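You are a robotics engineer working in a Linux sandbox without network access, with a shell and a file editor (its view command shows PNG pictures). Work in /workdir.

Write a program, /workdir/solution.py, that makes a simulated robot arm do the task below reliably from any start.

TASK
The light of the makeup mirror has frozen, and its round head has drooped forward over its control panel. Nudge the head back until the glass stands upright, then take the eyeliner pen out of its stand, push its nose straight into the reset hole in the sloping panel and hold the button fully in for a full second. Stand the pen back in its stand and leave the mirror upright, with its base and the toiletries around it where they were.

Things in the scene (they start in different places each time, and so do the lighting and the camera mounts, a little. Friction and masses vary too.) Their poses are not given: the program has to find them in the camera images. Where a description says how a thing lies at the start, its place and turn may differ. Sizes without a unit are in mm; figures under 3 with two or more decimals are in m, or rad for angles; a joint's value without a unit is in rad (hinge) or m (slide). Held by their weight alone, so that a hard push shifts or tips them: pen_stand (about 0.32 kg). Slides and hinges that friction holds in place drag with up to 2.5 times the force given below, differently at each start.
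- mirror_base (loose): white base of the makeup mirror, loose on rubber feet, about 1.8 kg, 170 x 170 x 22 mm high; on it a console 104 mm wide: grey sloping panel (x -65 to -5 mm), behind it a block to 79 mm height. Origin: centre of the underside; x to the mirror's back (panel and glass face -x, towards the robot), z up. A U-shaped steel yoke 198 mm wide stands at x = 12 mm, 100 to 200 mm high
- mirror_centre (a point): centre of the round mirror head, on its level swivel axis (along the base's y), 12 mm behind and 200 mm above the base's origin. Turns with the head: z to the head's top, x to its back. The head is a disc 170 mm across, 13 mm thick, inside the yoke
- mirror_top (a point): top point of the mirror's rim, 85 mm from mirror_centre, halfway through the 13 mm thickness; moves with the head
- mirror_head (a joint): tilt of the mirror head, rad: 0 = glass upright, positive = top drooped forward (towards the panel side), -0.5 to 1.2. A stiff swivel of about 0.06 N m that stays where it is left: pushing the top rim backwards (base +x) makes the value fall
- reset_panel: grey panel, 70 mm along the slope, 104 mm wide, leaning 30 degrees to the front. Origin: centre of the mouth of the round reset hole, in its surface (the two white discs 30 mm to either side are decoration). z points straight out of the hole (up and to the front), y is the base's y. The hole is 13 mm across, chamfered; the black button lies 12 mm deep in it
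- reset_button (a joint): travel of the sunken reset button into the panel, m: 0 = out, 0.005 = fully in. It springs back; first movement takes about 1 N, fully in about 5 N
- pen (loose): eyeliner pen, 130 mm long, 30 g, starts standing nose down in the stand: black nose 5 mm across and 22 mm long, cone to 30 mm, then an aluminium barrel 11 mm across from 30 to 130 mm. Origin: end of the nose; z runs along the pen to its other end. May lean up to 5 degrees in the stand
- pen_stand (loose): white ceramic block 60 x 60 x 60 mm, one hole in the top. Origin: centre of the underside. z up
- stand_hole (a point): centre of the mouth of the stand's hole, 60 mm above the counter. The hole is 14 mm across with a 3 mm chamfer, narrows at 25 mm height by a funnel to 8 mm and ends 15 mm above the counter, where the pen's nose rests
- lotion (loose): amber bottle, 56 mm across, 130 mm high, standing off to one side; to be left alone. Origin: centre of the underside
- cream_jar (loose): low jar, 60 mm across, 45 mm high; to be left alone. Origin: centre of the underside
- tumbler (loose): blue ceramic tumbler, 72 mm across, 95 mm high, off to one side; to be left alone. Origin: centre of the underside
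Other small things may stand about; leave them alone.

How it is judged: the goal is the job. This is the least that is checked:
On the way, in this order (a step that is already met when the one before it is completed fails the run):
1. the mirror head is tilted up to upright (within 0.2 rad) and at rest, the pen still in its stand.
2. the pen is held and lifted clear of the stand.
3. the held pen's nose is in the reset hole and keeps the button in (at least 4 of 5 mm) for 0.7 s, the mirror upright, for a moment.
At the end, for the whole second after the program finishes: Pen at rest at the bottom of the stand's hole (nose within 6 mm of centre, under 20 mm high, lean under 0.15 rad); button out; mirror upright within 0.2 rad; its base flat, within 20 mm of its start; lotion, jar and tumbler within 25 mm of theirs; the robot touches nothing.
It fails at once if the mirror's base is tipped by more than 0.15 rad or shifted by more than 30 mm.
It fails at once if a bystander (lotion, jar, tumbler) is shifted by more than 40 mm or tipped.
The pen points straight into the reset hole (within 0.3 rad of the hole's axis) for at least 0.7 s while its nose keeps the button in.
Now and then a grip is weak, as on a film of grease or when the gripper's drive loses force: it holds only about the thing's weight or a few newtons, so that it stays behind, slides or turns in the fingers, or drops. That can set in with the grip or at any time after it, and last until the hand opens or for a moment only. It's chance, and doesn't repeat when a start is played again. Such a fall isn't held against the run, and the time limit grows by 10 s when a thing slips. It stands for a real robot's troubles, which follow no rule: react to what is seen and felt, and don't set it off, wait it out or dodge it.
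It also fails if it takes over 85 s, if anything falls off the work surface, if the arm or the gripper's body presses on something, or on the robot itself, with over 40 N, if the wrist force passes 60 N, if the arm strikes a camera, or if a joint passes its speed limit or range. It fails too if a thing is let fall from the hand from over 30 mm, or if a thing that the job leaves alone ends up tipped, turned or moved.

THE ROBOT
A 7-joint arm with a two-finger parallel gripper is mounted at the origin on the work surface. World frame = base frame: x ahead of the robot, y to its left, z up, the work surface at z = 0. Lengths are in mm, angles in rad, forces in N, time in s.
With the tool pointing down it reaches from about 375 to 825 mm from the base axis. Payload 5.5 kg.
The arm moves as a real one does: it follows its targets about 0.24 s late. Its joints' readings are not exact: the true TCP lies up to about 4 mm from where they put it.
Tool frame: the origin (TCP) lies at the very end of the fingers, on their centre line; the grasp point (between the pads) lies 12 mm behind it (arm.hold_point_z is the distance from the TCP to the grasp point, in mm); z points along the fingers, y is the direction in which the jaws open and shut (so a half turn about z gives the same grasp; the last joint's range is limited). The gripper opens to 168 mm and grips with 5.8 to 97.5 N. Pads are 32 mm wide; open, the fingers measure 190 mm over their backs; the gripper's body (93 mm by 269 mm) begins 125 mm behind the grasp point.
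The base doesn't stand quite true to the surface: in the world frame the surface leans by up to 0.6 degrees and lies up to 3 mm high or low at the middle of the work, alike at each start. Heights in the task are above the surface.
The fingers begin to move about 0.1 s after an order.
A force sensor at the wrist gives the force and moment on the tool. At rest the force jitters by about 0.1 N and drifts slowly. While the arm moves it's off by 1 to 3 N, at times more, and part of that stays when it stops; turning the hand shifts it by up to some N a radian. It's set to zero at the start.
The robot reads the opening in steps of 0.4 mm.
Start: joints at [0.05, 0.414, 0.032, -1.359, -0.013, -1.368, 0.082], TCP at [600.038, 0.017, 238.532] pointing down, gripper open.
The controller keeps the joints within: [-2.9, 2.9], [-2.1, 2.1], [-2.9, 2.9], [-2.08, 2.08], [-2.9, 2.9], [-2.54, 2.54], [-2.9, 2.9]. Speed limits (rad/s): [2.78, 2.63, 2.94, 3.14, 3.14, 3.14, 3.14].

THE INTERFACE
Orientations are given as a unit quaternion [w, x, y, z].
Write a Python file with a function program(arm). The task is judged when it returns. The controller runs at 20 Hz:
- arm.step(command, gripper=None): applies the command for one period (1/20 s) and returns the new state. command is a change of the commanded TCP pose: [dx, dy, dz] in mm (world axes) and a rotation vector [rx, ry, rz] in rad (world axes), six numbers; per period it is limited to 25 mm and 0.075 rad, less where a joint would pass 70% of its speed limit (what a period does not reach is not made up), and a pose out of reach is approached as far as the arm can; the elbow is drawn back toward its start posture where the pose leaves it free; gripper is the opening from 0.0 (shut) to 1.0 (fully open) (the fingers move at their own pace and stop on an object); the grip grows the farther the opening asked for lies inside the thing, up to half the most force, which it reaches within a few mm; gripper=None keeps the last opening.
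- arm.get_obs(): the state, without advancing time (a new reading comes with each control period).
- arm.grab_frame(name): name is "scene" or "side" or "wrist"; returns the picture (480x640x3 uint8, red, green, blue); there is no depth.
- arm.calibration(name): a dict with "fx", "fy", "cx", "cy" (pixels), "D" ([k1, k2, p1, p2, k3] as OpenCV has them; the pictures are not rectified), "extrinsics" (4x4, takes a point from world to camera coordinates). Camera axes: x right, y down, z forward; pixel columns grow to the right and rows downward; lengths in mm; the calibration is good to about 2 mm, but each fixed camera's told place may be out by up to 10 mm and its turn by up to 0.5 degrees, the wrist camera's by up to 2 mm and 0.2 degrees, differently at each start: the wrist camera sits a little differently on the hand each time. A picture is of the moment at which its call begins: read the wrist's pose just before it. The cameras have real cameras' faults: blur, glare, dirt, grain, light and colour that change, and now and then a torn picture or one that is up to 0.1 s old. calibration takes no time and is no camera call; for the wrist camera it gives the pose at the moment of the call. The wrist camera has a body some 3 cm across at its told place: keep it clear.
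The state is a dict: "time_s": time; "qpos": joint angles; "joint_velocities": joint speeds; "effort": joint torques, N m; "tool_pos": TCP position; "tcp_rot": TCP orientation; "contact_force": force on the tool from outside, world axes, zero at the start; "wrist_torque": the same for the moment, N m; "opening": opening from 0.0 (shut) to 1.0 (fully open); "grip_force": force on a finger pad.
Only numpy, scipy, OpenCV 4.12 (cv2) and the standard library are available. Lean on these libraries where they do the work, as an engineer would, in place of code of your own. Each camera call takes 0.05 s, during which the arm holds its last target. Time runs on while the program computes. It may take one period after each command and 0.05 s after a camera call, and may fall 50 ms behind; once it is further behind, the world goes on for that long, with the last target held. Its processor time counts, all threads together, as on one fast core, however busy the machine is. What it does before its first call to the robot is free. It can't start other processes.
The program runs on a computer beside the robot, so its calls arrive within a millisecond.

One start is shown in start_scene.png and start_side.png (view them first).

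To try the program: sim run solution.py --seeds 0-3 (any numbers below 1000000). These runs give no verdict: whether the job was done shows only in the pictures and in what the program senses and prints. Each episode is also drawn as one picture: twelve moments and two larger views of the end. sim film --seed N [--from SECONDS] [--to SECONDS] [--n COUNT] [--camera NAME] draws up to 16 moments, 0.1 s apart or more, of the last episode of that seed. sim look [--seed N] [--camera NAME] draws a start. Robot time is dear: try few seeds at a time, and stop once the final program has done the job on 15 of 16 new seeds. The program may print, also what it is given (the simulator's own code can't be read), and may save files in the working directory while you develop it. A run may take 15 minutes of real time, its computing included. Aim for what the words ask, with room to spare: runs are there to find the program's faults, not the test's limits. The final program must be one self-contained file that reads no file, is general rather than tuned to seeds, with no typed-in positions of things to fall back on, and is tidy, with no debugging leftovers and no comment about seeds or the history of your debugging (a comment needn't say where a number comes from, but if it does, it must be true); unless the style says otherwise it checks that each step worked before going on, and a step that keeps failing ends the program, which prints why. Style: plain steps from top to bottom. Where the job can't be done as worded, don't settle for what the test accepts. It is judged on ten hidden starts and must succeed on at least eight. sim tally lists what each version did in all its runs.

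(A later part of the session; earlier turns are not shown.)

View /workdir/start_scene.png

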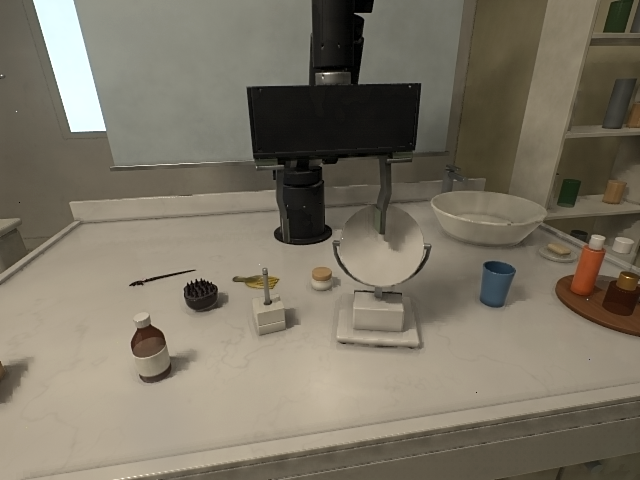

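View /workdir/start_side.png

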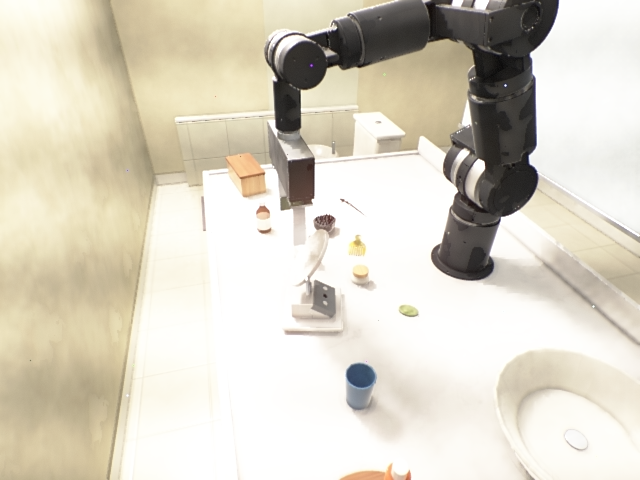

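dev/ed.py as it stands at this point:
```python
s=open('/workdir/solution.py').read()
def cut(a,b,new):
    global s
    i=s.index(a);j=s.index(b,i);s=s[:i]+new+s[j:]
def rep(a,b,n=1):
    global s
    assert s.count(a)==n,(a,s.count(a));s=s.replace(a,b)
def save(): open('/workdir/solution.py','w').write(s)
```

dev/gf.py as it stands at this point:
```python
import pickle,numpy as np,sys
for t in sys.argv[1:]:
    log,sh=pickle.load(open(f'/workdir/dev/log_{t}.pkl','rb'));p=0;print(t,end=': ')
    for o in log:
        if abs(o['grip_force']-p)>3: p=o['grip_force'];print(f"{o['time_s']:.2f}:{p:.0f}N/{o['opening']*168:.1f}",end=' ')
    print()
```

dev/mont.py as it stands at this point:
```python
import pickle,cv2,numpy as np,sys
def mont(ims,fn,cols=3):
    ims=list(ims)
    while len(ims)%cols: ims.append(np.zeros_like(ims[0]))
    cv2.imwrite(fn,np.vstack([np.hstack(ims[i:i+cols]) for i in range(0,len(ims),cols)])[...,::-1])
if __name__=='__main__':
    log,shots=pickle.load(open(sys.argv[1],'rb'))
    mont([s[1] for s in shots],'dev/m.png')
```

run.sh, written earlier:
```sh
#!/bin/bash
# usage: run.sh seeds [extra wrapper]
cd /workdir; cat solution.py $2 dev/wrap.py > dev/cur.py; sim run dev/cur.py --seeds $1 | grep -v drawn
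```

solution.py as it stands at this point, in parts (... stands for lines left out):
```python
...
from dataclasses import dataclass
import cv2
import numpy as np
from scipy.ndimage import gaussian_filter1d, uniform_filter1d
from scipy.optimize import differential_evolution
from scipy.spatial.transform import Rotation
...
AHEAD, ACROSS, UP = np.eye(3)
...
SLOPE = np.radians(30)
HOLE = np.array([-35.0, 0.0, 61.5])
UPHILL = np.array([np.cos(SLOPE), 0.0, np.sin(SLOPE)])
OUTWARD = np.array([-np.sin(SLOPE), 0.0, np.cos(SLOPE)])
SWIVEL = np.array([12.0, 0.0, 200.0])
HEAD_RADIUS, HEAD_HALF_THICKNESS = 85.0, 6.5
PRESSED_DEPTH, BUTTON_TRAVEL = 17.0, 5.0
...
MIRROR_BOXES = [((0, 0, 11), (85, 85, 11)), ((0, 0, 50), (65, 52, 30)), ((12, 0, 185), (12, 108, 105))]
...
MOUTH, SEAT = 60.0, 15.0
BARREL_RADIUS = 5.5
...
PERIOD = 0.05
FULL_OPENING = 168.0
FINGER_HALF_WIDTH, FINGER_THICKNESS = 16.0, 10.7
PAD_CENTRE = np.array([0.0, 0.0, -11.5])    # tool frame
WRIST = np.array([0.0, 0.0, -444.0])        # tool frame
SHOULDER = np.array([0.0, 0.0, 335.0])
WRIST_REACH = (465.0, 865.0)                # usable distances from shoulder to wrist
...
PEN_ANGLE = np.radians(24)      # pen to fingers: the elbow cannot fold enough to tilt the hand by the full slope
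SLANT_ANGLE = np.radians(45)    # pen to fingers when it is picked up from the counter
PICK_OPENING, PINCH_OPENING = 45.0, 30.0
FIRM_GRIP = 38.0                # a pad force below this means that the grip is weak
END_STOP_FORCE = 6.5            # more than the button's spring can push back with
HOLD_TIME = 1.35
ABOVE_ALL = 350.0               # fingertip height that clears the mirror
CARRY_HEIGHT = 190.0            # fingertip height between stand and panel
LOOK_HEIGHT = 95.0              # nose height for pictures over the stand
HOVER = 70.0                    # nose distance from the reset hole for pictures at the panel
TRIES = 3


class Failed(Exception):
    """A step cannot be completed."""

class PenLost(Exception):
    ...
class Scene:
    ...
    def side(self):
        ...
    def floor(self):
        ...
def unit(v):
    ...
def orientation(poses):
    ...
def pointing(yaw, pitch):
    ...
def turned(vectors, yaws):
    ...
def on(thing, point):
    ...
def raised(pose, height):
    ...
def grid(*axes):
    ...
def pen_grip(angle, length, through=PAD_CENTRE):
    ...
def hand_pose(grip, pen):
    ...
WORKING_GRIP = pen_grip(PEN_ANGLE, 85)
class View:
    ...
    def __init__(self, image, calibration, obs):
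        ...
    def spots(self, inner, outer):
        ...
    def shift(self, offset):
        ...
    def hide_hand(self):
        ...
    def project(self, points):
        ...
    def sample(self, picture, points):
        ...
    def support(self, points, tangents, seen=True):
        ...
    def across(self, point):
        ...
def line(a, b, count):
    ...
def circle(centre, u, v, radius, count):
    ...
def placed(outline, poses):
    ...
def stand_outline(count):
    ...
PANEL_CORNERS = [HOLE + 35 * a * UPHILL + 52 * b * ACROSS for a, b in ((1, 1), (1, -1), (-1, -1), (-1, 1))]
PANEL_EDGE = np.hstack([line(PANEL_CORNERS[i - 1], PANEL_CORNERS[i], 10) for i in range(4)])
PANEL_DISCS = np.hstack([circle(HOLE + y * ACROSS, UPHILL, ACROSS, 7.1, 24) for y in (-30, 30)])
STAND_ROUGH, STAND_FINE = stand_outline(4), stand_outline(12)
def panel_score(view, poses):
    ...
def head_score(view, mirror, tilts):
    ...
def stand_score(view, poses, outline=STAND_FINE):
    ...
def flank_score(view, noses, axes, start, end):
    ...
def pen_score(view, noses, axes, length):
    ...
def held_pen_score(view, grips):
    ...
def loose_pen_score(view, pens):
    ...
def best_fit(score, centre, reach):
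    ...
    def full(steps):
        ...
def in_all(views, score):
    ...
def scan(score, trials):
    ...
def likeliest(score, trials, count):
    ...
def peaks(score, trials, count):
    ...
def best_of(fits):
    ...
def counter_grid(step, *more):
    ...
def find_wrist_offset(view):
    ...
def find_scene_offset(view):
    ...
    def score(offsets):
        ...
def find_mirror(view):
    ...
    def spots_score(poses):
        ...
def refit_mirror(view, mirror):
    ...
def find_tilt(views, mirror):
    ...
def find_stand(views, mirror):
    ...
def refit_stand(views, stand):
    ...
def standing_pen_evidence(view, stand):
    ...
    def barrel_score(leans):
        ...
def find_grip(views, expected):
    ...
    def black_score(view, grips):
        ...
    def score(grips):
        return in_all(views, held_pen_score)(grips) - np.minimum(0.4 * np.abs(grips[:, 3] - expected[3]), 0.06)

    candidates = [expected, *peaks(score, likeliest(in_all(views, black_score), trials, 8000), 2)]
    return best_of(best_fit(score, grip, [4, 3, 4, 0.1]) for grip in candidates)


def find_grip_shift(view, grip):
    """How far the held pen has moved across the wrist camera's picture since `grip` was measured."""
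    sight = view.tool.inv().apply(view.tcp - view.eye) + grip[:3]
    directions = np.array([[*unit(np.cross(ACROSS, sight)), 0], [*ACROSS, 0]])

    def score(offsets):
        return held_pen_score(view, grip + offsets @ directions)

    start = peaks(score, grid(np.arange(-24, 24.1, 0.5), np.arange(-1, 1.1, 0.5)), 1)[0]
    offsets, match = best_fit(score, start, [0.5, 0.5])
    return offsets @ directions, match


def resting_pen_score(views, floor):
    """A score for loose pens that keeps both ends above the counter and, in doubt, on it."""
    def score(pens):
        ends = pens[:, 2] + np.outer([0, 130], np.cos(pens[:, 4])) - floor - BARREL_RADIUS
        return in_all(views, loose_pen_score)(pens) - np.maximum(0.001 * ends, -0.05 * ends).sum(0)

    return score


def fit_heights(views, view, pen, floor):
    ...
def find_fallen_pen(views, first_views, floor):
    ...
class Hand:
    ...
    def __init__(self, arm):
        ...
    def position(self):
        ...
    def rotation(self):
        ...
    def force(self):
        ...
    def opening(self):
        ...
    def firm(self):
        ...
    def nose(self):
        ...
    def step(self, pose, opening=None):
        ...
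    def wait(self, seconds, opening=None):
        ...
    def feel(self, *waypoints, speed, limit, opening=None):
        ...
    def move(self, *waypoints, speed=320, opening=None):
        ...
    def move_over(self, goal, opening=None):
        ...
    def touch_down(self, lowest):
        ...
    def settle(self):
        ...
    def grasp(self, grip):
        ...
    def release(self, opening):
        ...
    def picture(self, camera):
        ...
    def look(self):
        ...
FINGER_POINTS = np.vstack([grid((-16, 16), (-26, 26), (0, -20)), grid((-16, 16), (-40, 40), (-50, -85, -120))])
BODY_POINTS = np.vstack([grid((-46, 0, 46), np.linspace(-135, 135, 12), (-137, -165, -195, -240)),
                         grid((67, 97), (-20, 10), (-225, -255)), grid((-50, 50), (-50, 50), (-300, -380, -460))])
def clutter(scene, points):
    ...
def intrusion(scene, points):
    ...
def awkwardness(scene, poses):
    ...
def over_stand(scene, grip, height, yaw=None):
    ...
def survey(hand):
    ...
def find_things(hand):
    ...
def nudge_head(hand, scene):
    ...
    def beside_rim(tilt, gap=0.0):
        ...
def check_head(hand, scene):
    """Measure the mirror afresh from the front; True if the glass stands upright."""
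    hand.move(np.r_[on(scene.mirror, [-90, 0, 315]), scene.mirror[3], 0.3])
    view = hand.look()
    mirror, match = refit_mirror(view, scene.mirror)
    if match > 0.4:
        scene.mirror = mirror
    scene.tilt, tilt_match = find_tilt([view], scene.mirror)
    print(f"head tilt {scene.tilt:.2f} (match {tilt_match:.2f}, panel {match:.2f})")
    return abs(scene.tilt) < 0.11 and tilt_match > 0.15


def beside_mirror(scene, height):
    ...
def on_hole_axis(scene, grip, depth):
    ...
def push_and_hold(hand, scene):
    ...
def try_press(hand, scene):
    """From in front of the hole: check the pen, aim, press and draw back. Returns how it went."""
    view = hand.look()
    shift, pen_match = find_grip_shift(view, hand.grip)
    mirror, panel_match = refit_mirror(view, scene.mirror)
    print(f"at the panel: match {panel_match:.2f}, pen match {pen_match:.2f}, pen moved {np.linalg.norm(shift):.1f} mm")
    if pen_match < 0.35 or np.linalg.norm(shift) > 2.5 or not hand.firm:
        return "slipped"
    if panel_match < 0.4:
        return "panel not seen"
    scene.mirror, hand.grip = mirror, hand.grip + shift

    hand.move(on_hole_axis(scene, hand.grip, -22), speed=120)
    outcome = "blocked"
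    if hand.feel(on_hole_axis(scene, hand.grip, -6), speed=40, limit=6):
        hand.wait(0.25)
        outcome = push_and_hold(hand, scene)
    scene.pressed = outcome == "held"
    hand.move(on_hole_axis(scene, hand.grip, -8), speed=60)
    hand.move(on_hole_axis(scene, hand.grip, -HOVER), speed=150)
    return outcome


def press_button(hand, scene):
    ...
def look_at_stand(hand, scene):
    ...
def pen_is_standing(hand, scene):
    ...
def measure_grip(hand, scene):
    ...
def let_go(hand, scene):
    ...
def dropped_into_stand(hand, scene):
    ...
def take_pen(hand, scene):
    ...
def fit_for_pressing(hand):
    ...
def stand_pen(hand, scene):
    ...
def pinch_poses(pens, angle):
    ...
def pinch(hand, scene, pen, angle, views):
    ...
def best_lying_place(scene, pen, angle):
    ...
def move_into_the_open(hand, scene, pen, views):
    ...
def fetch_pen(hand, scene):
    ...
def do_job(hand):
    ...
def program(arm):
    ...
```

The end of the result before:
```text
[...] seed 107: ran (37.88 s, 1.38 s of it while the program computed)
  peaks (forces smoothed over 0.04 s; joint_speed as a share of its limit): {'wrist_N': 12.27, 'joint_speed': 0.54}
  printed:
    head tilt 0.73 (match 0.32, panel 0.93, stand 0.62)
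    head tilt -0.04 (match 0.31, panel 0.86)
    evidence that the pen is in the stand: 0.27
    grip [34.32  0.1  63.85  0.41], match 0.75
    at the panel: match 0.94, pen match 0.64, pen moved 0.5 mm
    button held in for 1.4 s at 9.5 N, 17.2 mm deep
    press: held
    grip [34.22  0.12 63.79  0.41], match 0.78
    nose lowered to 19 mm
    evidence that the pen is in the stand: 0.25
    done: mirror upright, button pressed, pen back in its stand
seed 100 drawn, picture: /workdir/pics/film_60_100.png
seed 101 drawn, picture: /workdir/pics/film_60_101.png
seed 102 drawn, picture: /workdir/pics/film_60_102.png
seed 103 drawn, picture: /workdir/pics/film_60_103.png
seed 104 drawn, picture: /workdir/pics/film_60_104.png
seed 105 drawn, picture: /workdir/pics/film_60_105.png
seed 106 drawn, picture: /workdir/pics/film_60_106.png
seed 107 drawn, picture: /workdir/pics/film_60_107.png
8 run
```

```bash
cd /workdir; sim film --seed 105 --from 18 --to 19.1 --n 4 --camera wrist; python3 - <<'E'
import cv2,numpy as np
ims=[cv2.imread(f'/workdir/pics/film_60_{s}.png')[675:] for s in range(100,108)]
ims=[cv2.resize(i,(960,360),interpolation=cv2.INTER_AREA) for i in ims]
cv2.imwrite('dev/m.png',np.vstack([np.hstack(ims[i:i+2]) for i in range(0,8,2)]))
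E
cd dev; ./run.sh 105 | grep "panel:\|LOG"
```

View /workdir/dev/m.png

```text
picture: /workdir/pics/part_2_105.png
    [18.9] at the panel: match 0.91, pen match 0.51, pen moved 0.6 mm
    [37.1] LOG 49468
```

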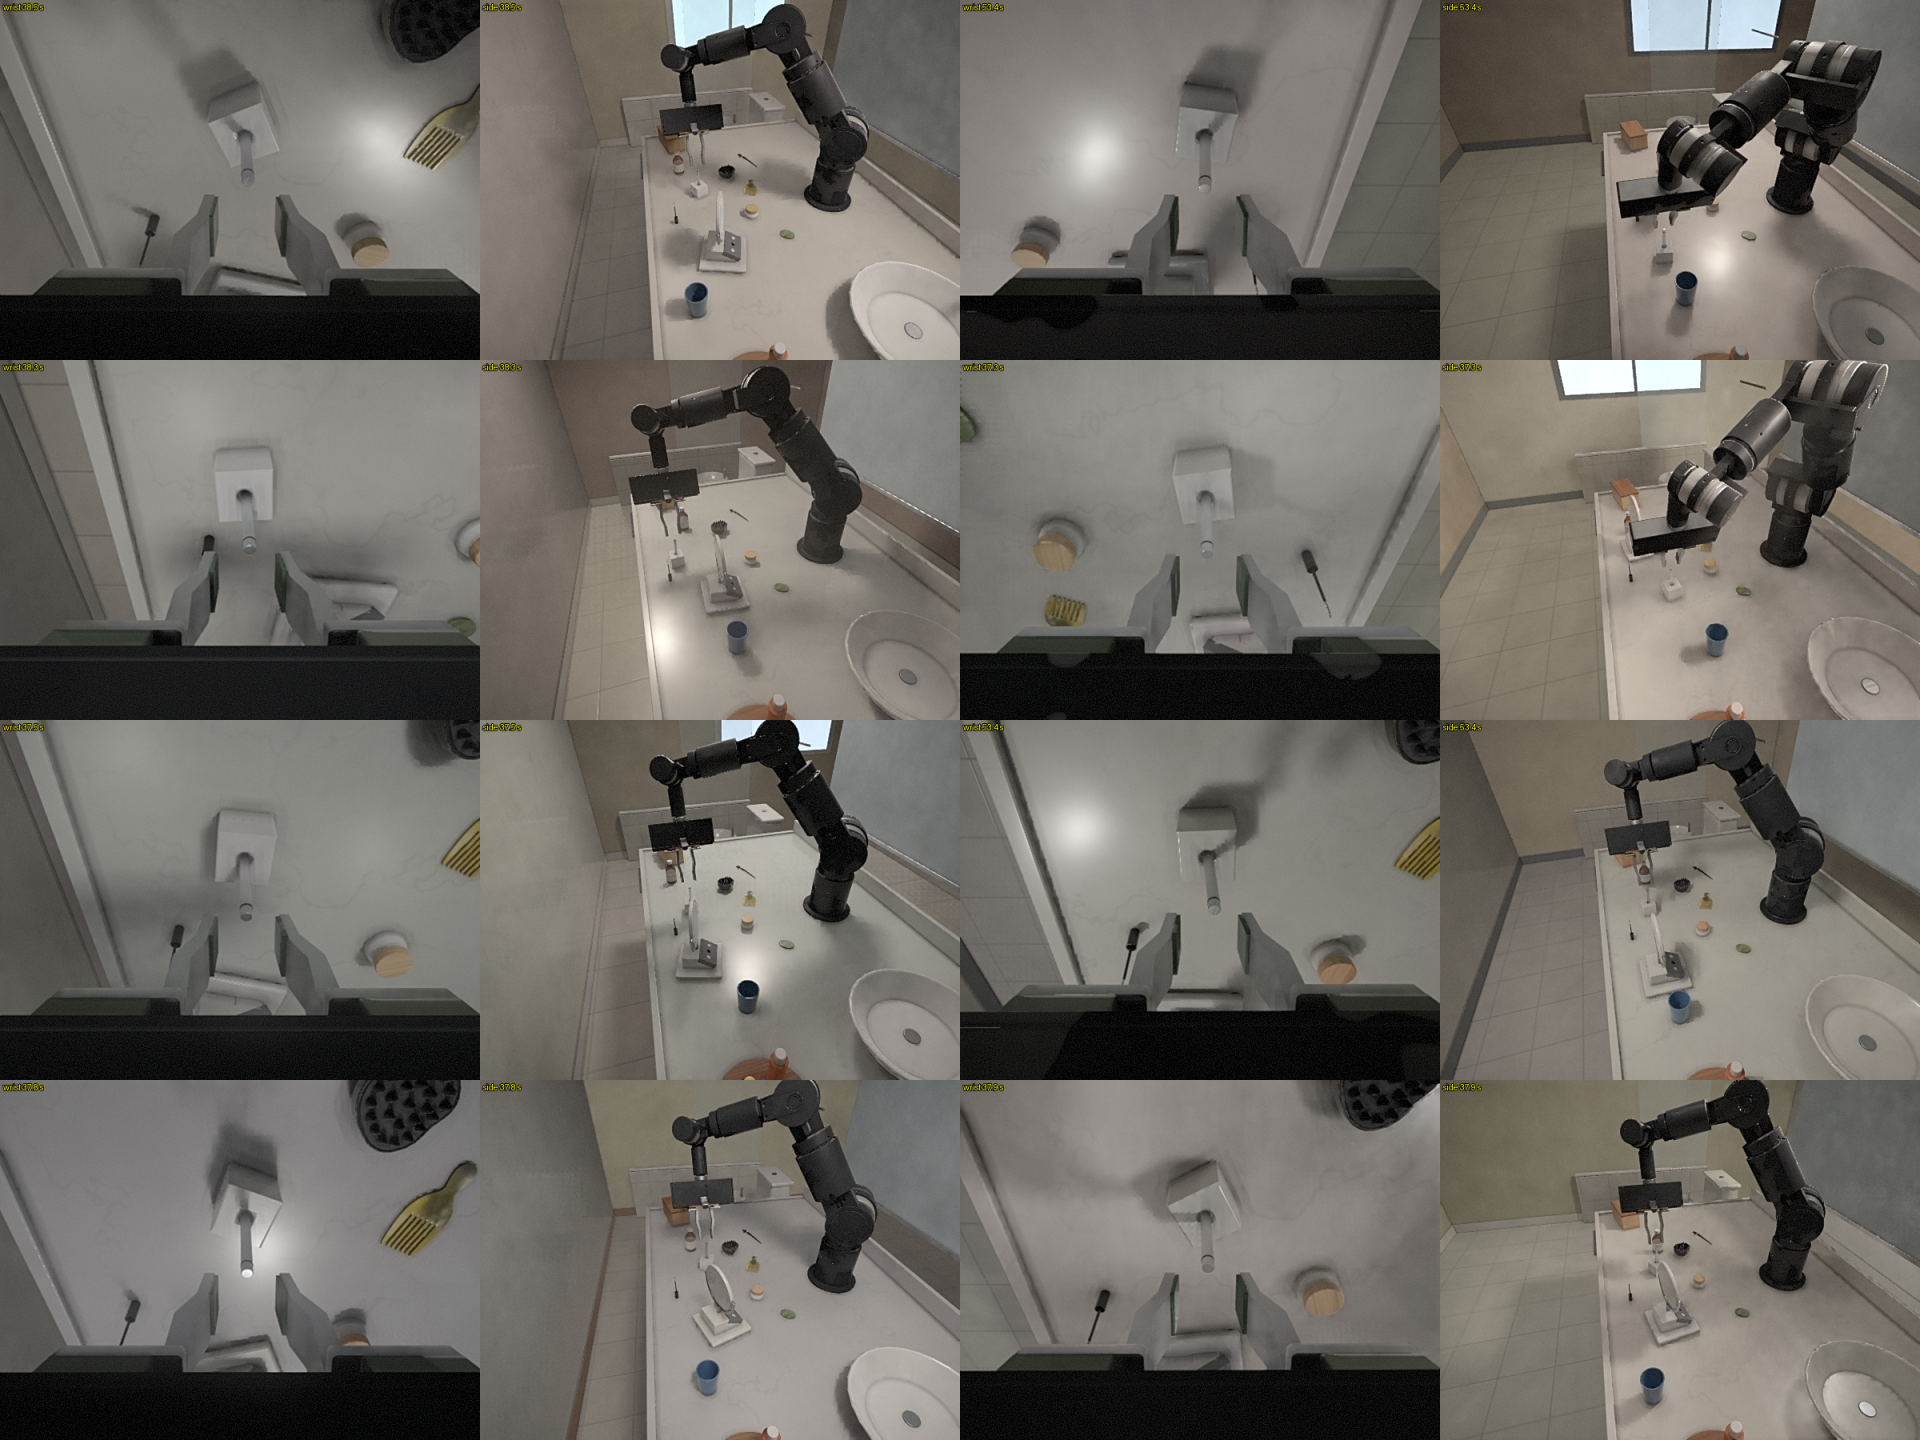

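```bash
cd /workdir/dev; python3 - <<'E'
import sys;sys.path.insert(0,'..')
import pickle,cv2,numpy as np
from solution import *
np.set_printoptions(precision=2,suppress=True,linewidth=200)
log,sh=pickle.load(open('log_49468.pkl','rb'))
S=[i for i,s in enumerate(sh) if s[0]=='scene'];s=sh[S[1]+1]
off=find_wrist_offset(View(*sh[2][1:]));v=View(*s[1:]);v.shift(v.tool.apply(off*ACROSS));v.hide_hand()
g=np.array([33.78,.16,63.33,.39]);sight=v.tool.inv().apply(v.tcp-v.eye)+g[:3];d=np.r_[unit(np.cross(ACROSS,sight)),0]
o=np.arange(-8,8.1,1);print(o);print(held_pen_score(v,g+o[:,None]*d))
im=s[1];cv2.imwrite('m.png',cv2.resize((im[130:310,240:420]*(235/np.percentile(im,98))).clip(0,255).astype(np.uint8),(720,720),interpolation=cv2.INTER_CUBIC)[...,::-1])
E
```

View /workdir/dev/m.png

```text
[-8. -7. -6. -5. -4. -3. -2. -1.  0.  1.  2.  3.  4.  5.  6.  7.  8.]
[0.14 0.18 0.23 0.27 0.31 0.35 0.39 0.48 0.5  0.47 0.46 0.45 0.4  0.35 0.31 0.25 0.2 ]
```

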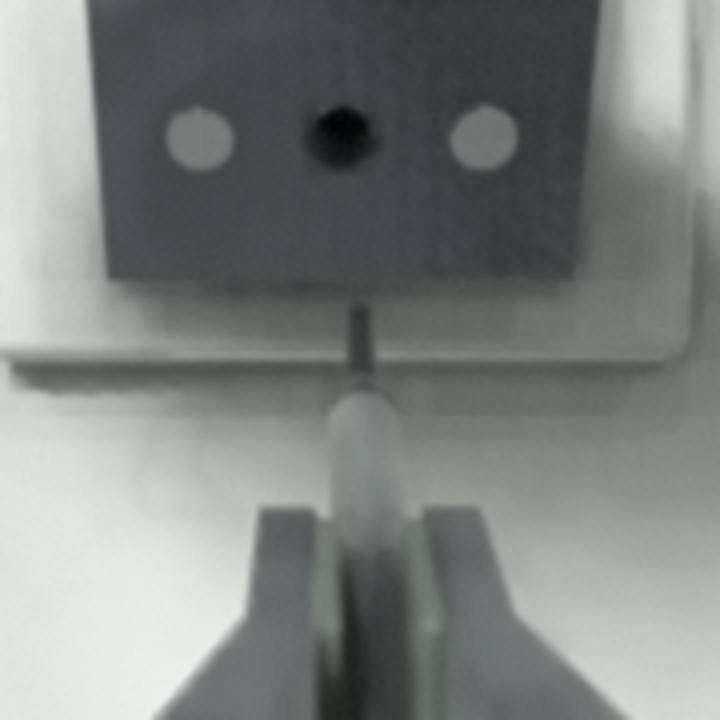

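```bash
cd /workdir/dev; python3 - <<'E'
from ed import *
cut("def find_grip_shift","def resting_pen_score",'''def find_grip_shift(view, grip):
    """How far the held pen has moved across the wrist camera's picture, and its match; in doubt, it has not moved."""
    sight = view.tool.inv().apply(view.tcp - view.eye) + grip[:3]
    directions = np.array([[*unit(np.cross(ACROSS, sight)), 0], [*ACROSS, 0]])
    offsets = grid(np.arange(-24, 24.1, 0.25), np.arange(-0.5, 0.6, 0.25))
    matches = held_pen_score(view, grip + offsets @ directions)
    best = np.argmax(matches - np.minimum(0.025 * np.abs(offsets[:, 0]), 0.07))
    return abs(offsets[best, 0]), matches[best]


''')
rep("pen moved {np.linalg.norm(shift):.1f} mm\")","pen moved {shift:.1f} mm,\",\n          f\"pad force {hand.obs['grip_force']:.0f} N\")")
rep("pen_match < 0.35 or np.linalg.norm(shift) > 2.5","pen_match < 0.3 or shift > 2.5")
rep("scene.mirror, hand.grip = mirror, hand.grip + shift","scene.mirror = mirror")
rep("HOVER = 70.0 ","HOVER = 76.0 ")
save()
E
cd ..; awk 'length>120' solution.py; sim run solution.py --seeds 200-207 | grep -v "drawn\|printed"
```

```text
seed 200: ran (37.96 s, 1.31 s of it while the program computed)
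  peaks (forces smoothed over 0.04 s; joint_speed as a share of its limit): {'wrist_N': 10.99, 'joint_speed': 0.54}
    head tilt 0.52 (match 0.38, panel 0.96, stand 0.71)
    head tilt -0.03 (match 0.39, panel 0.89)
    evidence that the pen is in the stand: 0.75
    grip [ 3.409e+01 -4.000e-02  6.354e+01  4.100e-01], match 0.76
    at the panel: match 0.92, pen match 0.50, pen moved 0.2 mm, pad force 49 N
    button held in for 1.4 s at 9.9 N, 19.3 mm deep
    press: held
    grip [34.17 -0.08 63.95  0.41], match 0.81
    nose lowered to 19 mm
    evidence that the pen is in the stand: 0.52
    done: mirror upright, button pressed, pen back in its stand
seed 201: ran (37.78 s, 1.18 s of it while the program computed)
  peaks (forces smoothed over 0.04 s; joint_speed as a share of its limit): {'wrist_N': 11.41, 'joint_speed': 0.54}
    head tilt 0.62 (match 0.41, panel 0.98, stand 0.60)
    head tilt -0.03 (match 0.36, panel 0.86)
    evidence that the pen is in the stand: 0.49
    grip [36.94  0.25 66.7   0.39], match 0.89
    at the panel: match 0.93, pen match 0.92, pen moved 0.8 mm, pad force 49 N
    button held in for 1.4 s at 9.5 N, 18.1 mm deep
    press: held
    grip [37.07  0.27 67.66  0.39], match 0.93
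    nose lowered to 19 mm
    evidence that the pen is in the stand: 0.75
    done: mirror upright, button pressed, pen back in its stand
seed 202: stopped at 85.00 s: out of time (85.0 s, 3.17 s of it while the program computed)
  peaks (forces smoothed over 0.04 s; joint_speed as a share of its limit): {'wrist_N': 4.78, 'joint_speed': 0.54}
    head tilt 0.61 (match 0.40, panel 0.91, stand 0.54)
    head tilt 0.00 (match 0.38, panel 0.87)
    evidence that the pen is in the stand: 0.49
    grip [34.01  0.25 64.92  0.42], match 0.77
    at the panel: match 0.92, pen match 0.78, pen moved 4.0 mm, pad force 49 N
    press: slipped
    grip [33.26  0.21 64.41  0.42], match 0.79
    nose lowered to 19 mm
    evidence that the pen is in the stand: 0.48
    grip [32.23  0.25 67.04  0.41], match 0.77
    at the panel: match 0.93, pen match 0.77, pen moved 3.2 mm, pad force 49 N
    press: slipped
    grip [32.16  0.23 67.57  0.42], match 0.79
    nose lowered to 19 mm
    evidence that the pen is in the stand: 0.50
    weak grip of 2 N, gripping again
    grip [32.86  0.23 65.8   0.42], match 0.77
    at the panel: match 0.92, pen match 0.76, pen moved 3.2 mm, pad force 49 N
    press: slipped
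    grip [32.35  0.24 66.15  0.41], match 0.80
    nose lowered to 19 mm
    evidence that the pen is in the stand: 0.50
    grip [33.3   0.22 67.52  0.41], match 0.78
    at the panel: match 0.93, pen match 0.79, pen moved 3.8 mm, pad force 49 N
    press: slipped
    grip [32.12  0.22 66.59  0.41], match 0.80
    nose lowered to 19 mm
    evidence that the pen is in the stand: 0.53
    weak grip of 13 N, gripping again
    grip [32.86  0.27 68.67  0.35], match 0.78
    at the panel: match 0.95, pen match 0.82, pen moved 3.5 mm, pad force 49 N
    press: slipped
    grip [32.71  0.27 68.88  0.34], match 0.83
seed 203: ran (37.25 s, 1.35 s of it while the program computed)
  peaks (forces smoothed over 0.04 s; joint_speed as a share of its limit): {'wrist_N': 18.37, 'joint_speed': 0.54}
    head tilt 0.49 (match 0.31, panel 0.90, stand 0.46)
    head tilt 0.02 (match 0.39, panel 0.85)
    evidence that the pen is in the stand: 0.35
    grip [35.3   0.25 64.01  0.4 ], match 0.81
    at the panel: match 0.94, pen match 0.82, pen moved 0.0 mm, pad force 49 N
    button held in for 1.4 s at 7.8 N, 17.6 mm deep
    press: held
    grip [35.78  0.25 64.9   0.39], match 0.84
    nose lowered to 19 mm
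    evidence that the pen is in the stand: 0.34
    done: mirror upright, button pressed, pen back in its stand
seed 204: ran (39.9 s, 1.35 s of it while the program computed)
  peaks (forces smoothed over 0.04 s; joint_speed as a share of its limit): {'wrist_N': 10.42, 'joint_speed': 0.54}
    head tilt 0.72 (match 0.36, panel 0.90, stand 0.65)
    head tilt -0.02 (match 0.43, panel 0.87)
    evidence that the pen is in the stand: 0.68
    weak grip of 17 N, gripping again
    grip [34.64  0.21 65.1   0.39], match 0.89
    at the panel: match 0.93, pen match 0.67, pen moved 0.2 mm, pad force 49 N
    button held in for 1.4 s at 9.8 N, 18.8 mm deep
    press: held
    grip [34.55  0.23 64.53  0.39], match 0.86
    nose lowered to 19 mm
    evidence that the pen is in the stand: 0.63
    done: mirror upright, button pressed, pen back in its stand
seed 205: ran (38.41 s, 1.31 s of it while the program computed)
  peaks (forces smoothed over 0.04 s; joint_speed as a share of its limit): {'wrist_N': 10.81, 'joint_speed': 0.54}
    head tilt 0.74 (match 0.40, panel 0.92, stand 0.60)
    head tilt -0.06 (match 0.43, panel 0.89)
    evidence that the pen is in the stand: 0.36
    grip [33.41  0.22 63.7   0.39], match 0.79
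    at the panel: match 0.98, pen match 0.73, pen moved 0.0 mm, pad force 49 N
    button held in for 1.4 s at 9.8 N, 20.9 mm deep
    press: held
    grip [33.35  0.26 63.39  0.39], match 0.77
    nose lowered to 19 mm
    evidence that the pen is in the stand: 0.36
    done: mirror upright, button pressed, pen back in its stand
seed 206: ran (39.84 s, 1.24 s of it while the program computed)
  peaks (forces smoothed over 0.04 s; joint_speed as a share of its limit): {'wrist_N': 10.15, 'joint_speed': 0.54}
    head tilt 0.65 (match 0.42, panel 1.02, stand 0.61)
    head tilt -0.02 (match 0.30, panel 0.88)
    evidence that the pen is in the stand: 0.53
    grip [3.453e+01 6.000e-02 6.304e+01 4.200e-01], match 0.81
    at the panel: match 0.97, pen match 0.74, pen moved 1.0 mm, pad force 49 N
    button held in for 1.4 s at 9.9 N, 25.6 mm deep
    press: held
    grip [31.05  0.18 59.88  0.42], match 0.61
    nose lowered to 19 mm
    evidence that the pen is in the stand: 0.54
    done: mirror upright, button pressed, pen back in its stand
seed 207: ran (38.42 s, 1.37 s of it while the program computed)
  peaks (forces smoothed over 0.04 s; joint_speed as a share of its limit): {'wrist_N': 10.84, 'joint_speed': 0.54}
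    head tilt 0.57 (match 0.39, panel 0.95, stand 0.59)
    head tilt -0.04 (match 0.43, panel 0.89)
    evidence that the pen is in the stand: 0.62
    grip [33.07  0.   63.86  0.42], match 0.77
    at the panel: match 0.98, pen match 0.73, pen moved 0.0 mm, pad force 49 N
    button held in for 1.4 s at 9.6 N, 20.5 mm deep
    press: held
    grip [ 3.298e+01 -6.000e-02  6.389e+01  4.200e-01], match 0.78
    nose lowered to 19 mm
    evidence that the pen is in the stand: 0.63
    done: mirror upright, button pressed, pen back in its stand
8 run
```

```bash
cd /workdir/dev; cat > stop.py <<'E'


_sp = stand_pen
def stand_pen(hand, scene):
    measure_grip(hand, scene)
    raise Failed("dev stop")
E
./run.sh 202,206 dev/stop.py | grep "seed\|grip\|panel:\|LOG\|held"
```

```text
seed 202: ran (23.02 s, 1.32 s of it while the program computed)
    [16.6] grip [33.3   0.17 63.5   0.42], match 0.75
    [19.1] at the panel: match 0.93, pen match 0.76, pen moved 3.5 mm, pad force 49 N
    [21.7] grip [33.66  0.25 66.82  0.41], match 0.79
    [21.7] LOG 91479
seed 206: ran (31.55 s, 1.3 s of it while the program computed)
    [16.5] grip [34.65  0.02 63.43  0.41], match 0.81
    [19.1] at the panel: match 0.98, pen match 0.74, pen moved 1.0 mm, pad force 49 N
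    [25.7] button held in for 1.4 s at 9.6 N, 13.6 mm deep
    [27.5] press: held
    [30.2] grip [35.63  0.07 69.18  0.38], match 0.83
    [30.2] LOG 31317
```

```bash
cd /workdir/dev; python3 gf.py 91479 31317; cat > t9.py <<'E'
import sys;sys.path.insert(0,'..')
import pickle,cv2,numpy as np
from solution import *
from mont import mont
np.set_printoptions(precision=2,suppress=True,linewidth=200)
ims=[]
def crop(s,v,c,r,P):
    u=np.int32(v.project(c));im=s[1];k=480/(2*r)
    im=cv2.resize((im[u[1]-r:u[1]+r,u[0]-r:u[0]+r]*(235/np.percentile(im,98))).clip(0,255).astype(np.uint8),(480,480),interpolation=cv2.INTER_CUBIC)
    for x in (v.project(P)-u+r+.5)*k: cv2.circle(im,tuple(np.int32(x)),2,(255,0,0),-1)
    ims.append(im)
for t in sys.argv[1:]:
    log,sh=pickle.load(open(f'log_{t}.pkl','rb'))
    S=[i for i,s in enumerate(sh) if s[0]=='scene'];off=find_wrist_offset(View(*sh[2][1:]));so=find_scene_offset(View(*sh[S[0]][1:]));print(off,so)
    def V(i):
        v=View(*sh[i][1:]);v.shift(v.tool.apply(off*ACROSS) if sh[i][0]=='wrist' else so);return v.hide_hand()
    for j in (1,2):
        w,f=V(S[j]-1),V(S[j]);g,q=find_grip([w,f],WORKING_GRIP);print(g,q,held_pen_score(w,g[None]),held_pen_score(f,g[None]),find_grip_shift(w,g),find_scene_offset(View(*sh[S[j]][1:])))
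        L=[(S[j]-1,w,60),(S[j],f,40)]+([(S[1]+1,V(S[1]+1),60),(S[0],V(S[0]),40)] if j==1 else [])
        for i,v,r in L:
            P=v.tcp+v.tool.apply(g[:3]-np.outer([0,22,30,58],[np.sin(g[3]),0,np.cos(g[3])]))
            if sh[i][0]=='scene': P=np.vstack([P,v.tcp+v.tool.apply(grid((-16,16),(-v.gap-10.7,v.gap+10.7),(0,-20,-40)))])
            crop(sh[i],v,P[2],r,P)
mont(ims,'m.png',4)
E
python3 t9.py 91479 31317
```

View /workdir/dev/m.png

```text
91479: 14.53:11N/10.7 14.58:49N/10.0 20.52:15N/10.3 20.57:3N/10.7 20.67:49N/10.0 
31317: 14.43:11N/10.7 14.48:49N/10.0 17.21:20N/10.3 17.26:4N/10.7 17.36:49N/10.0 
-2.3000000000000096 [ 0.54 -2.95 -0.2 ]
[33.3   0.17 63.5   0.42] 0.7504224332924123 [0.61] [0.89] (np.float64(3.25), np.float32(0.7635662)) [ 1.04 -4.09 -0.67]
[33.45  0.25 66.74  0.41] 0.7904890310393491 [0.66] [0.93] (np.float64(3.0), np.float32(0.8041174)) [ -9.88 -19.    21.16]
-1.5000000000000124 [-2.49  6.27  2.42]
[34.65  0.02 63.43  0.41] 0.8133416033965976 [0.79] [0.84] (np.float64(0.25), np.float32(0.8099927)) [-1.23  7.42 -0.25]
[35.63  0.07 69.35  0.38] 0.8278723957394669 [0.92] [0.77] (np.float64(0.0), np.float32(0.91583395)) [-2.08  5.85  1.9 ]
```

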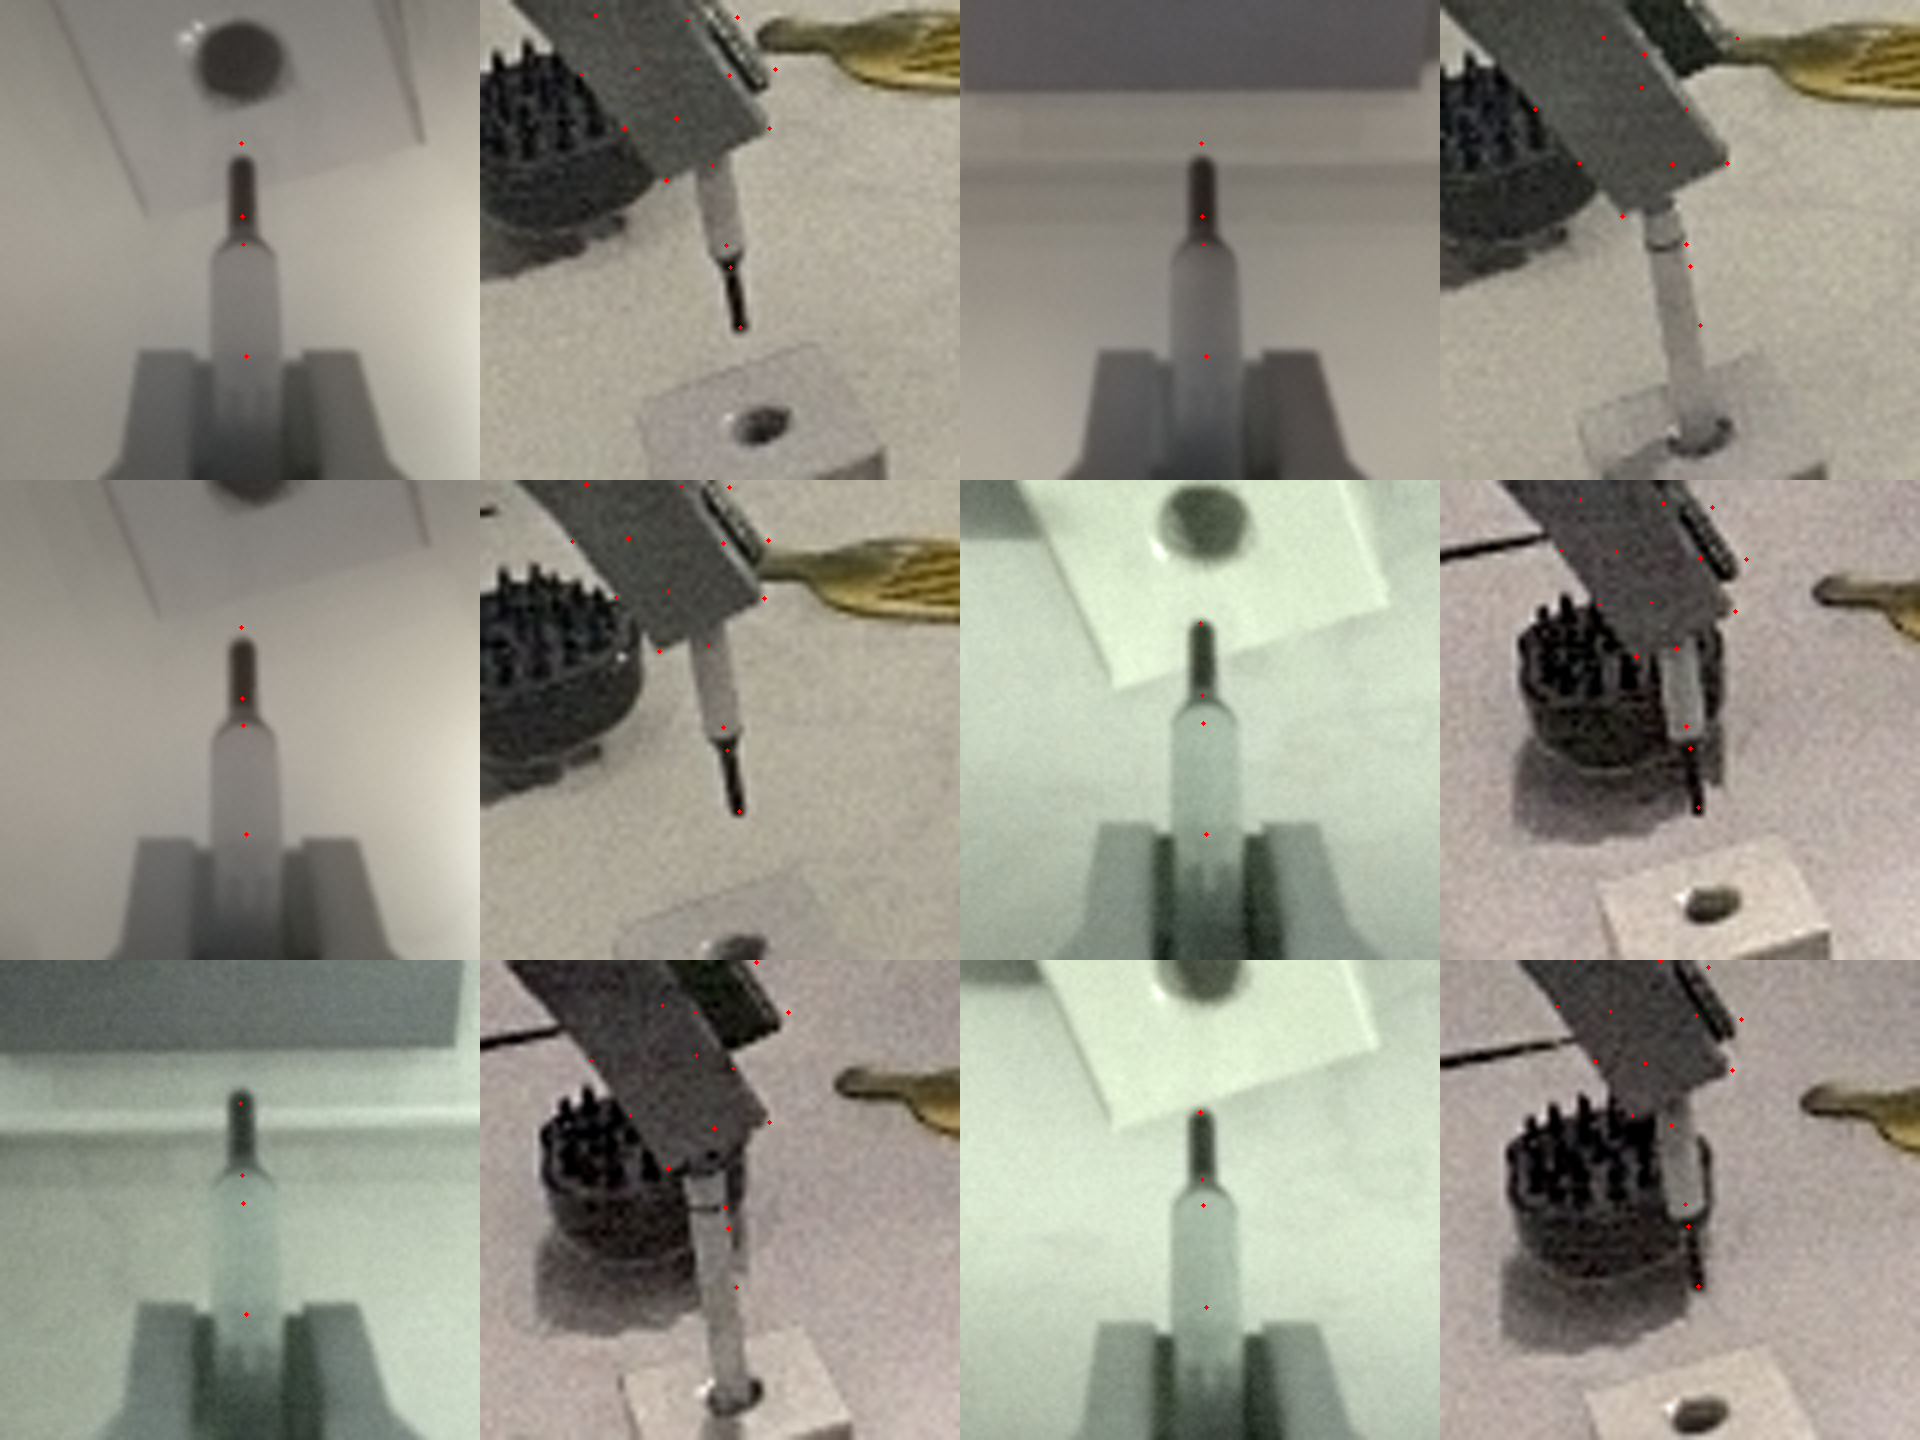

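```bash
cd /workdir/dev; cat > t10.py <<'E'
import sys;sys.path.insert(0,'..')
import pickle,glob,solution
from solution import *
np.set_printoptions(precision=2,suppress=True,linewidth=200)
def fit_scene(view,w,th):
    edges=[]
    for y in np.array([-1,1])*(view.gap+th):
        c=np.array([(x*w,y,z) for x,z in ((-1,-46),(-1,0),(1,0),(1,-46))]);edges+=[line(a,b,12) for a,b in zip(c,c[1:])]
    edges=np.hstack(edges);ns=edges[0,:,1]*view.tool.inv().apply(view.eye-view.tcp)[1]>0
    P,T=edges@view.tool.as_matrix().T;d=view.across(view.tcp);sc=lambda o:view.support(view.tcp+P+(o@d)[:,None],T,1+ns)
    st=np.arange(-24,25);o,q=best_fit(sc,peaks(sc,grid(st,st),1)[0],[2,2]);return o@d,q
def vert(view,off):
    e=np.hstack([line(*grid([15],(s*4+off,s*9.5+off),[0]),8) for s in(-1,1)]);P,T=e@view.tool.as_matrix().T
    o=np.arange(-6,6,.1);s=view.support(view.tcp+P+view.tool.apply(o[:,None]*AHEAD)[:,None],T);return o[s.argmax()],s.max()
Ws=(14,14.5,15,15.5,16);Q=[];D=[]
for fn in sorted(glob.glob('log_*')):
    log,sh=pickle.load(open(fn,'rb'));S=[i for i,s in enumerate(sh) if s[0]=='scene']
    if len(S)<2 or sh[S[0]][3]['opening']<.2 or sh[S[1]][3]['opening']>.1: continue
    v=View(*sh[2][1:]);off=find_wrist_offset(v);vo,vq=vert(v,off)
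    w=View(*sh[S[1]-1][1:]);w.shift(w.tool.apply(off*ACROSS));w.hide_hand();o=View(*sh[S[0]][1:]);q=[];d=[]
    for hw in Ws:
        so,qq=fit_scene(o,hw,10.7);f=View(*sh[S[1]][1:]);f.shift(so);f.hide_hand()
        g,_=find_grip([w,f],WORKING_GRIP);g,_=best_fit(lambda G:held_pen_score(f,G),g*[1,0,1,1],[3,0,3,.03])
        dr=np.r_[unit(np.cross(ACROSS,w.tool.inv().apply(w.tcp-w.eye)+g[:3])),0];x=np.arange(-8,8,.1)
        q.append(qq);d.append(x[held_pen_score(w,g+x[:,None]*dr).argmax()])
    print(fn,np.array([off,vo,vq]),np.array(q),np.array(d));Q.append(q);D.append(np.r_[vo,d])
D=np.array(D);print(np.mean(Q,0));print(D.mean(0),D.std(0));E=D[:,1:]-D[:,:1];print(E.mean(0),E.std(0))
E
OMP_NUM_THREADS=1 python3 t10.py
```

```text
log_1805.pkl [-1.8   0.6   0.66] [0.78 0.8  0.8  0.8  0.77] [ 0.3 -0.   0.2  0.5  0.8]
log_25250.pkl [-3.3  -0.5   1.04] [0.41 0.44 0.47 0.49 0.5 ] [3.4 2.8 2.7 1.9 1.7]
log_26153.pkl [-1.9  -0.5   1.07] [0.77 0.81 0.83 0.83 0.8 ] [ 0.1  0.3 -0.1 -0.   0.1]
log_28635.pkl [-0.7  -1.2   1.03] [0.59 0.63 0.67 0.69 0.69] [-3.  -2.2 -2.2 -3.9 -2.2]
log_31317.pkl [-1.5   1.2   1.03] [0.37 0.39 0.41 0.42 0.45] [ 0.1 -0.6 -1.  -2.1 -2.3]
log_40531.pkl [-1.1  -1.2   1.07] [0.58 0.61 0.63 0.63 0.63] [-2.  -2.4 -2.4 -2.7 -2.8]
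log_4223.pkl [-0.8   1.8   1.08] [0.64 0.65 0.68 0.68 0.67] [2.  2.2 2.9 2.5 2.3]
log_47192.pkl [-1.8  -1.2   1.03] [0.75 0.79 0.82 0.81 0.79] [-1.8 -2.1 -2.2 -1.9 -1.5]
log_49468.pkl [0.3  0.6  1.06] [0.62 0.68 0.73 0.74 0.71] [-1.7 -1.6 -1.4 -1.3 -1.2]
log_52836.pkl [-2.   -0.6   1.09] [0.6  0.63 0.67 0.69 0.7 ] [-2.9 -2.2 -2.3 -2.2 -2.6]
log_62036.pkl [-0.8  -0.5   1.02] [0.65 0.69 0.71 0.72 0.71] [-0.3 -0.3 -1.3 -1.4 -1.5]
log_63481.pkl [-1.4  -0.    1.03] [0.82 0.85 0.87 0.88 0.87] [-0.   0.1  0.1  0.2  0.2]
log_72543.pkl [-2.5  -0.    1.03] [0.55 0.57 0.61 0.63 0.63] [-0.7 -1.3 -1.8 -2.  -2.1]
log_79228.pkl [-1.5 -0.5  0.6] [0.72 0.75 0.77 0.76 0.74] [-1.2 -1.1 -1.2 -1.3 -1.1]
log_81715.pkl [-1.4  0.6  1. ] [0.57 0.61 0.64 0.65 0.64] [-1.4 -1.7 -1.5 -1.2 -1.3]
log_82652.pkl [-1.4  -0.5   0.97] [0.66 0.69 0.71 0.72 0.72] [-0.6 -0.6 -0.7 -0.6 -0.5]
log_91479.pkl [-2.3  -1.1   1.09] [0.4  0.45 0.49 0.5  0.5 ] [-2.6 -4.  -4.3 -4.1 -4.1]
log_93.pkl [-1.5   0.6   1.05] [0.56 0.6  0.63 0.64 0.64] [-0.7 -1.1 -1.7 -1.7 -1.9]
log_9487.pkl [-0.5 -0.   1.1] [0.71 0.72 0.73 0.73 0.71] [0.2 0.1 0.4 0.5 0.3]
log_98300.pkl [-1.2  -1.2   0.97] [0.71 0.76 0.79 0.81 0.81] [-1.6 -1.8 -1.7 -1.9 -2.2]
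[0.62 0.66 0.68 0.69 0.68]
[-0.18 -0.72 -0.88 -0.98 -1.14 -1.1 ] [0.84 1.53 1.53 1.64 1.65 1.56]
[-0.54 -0.7  -0.8  -0.96 -0.92] [1.32 1.33 1.4  1.4  1.37]
```

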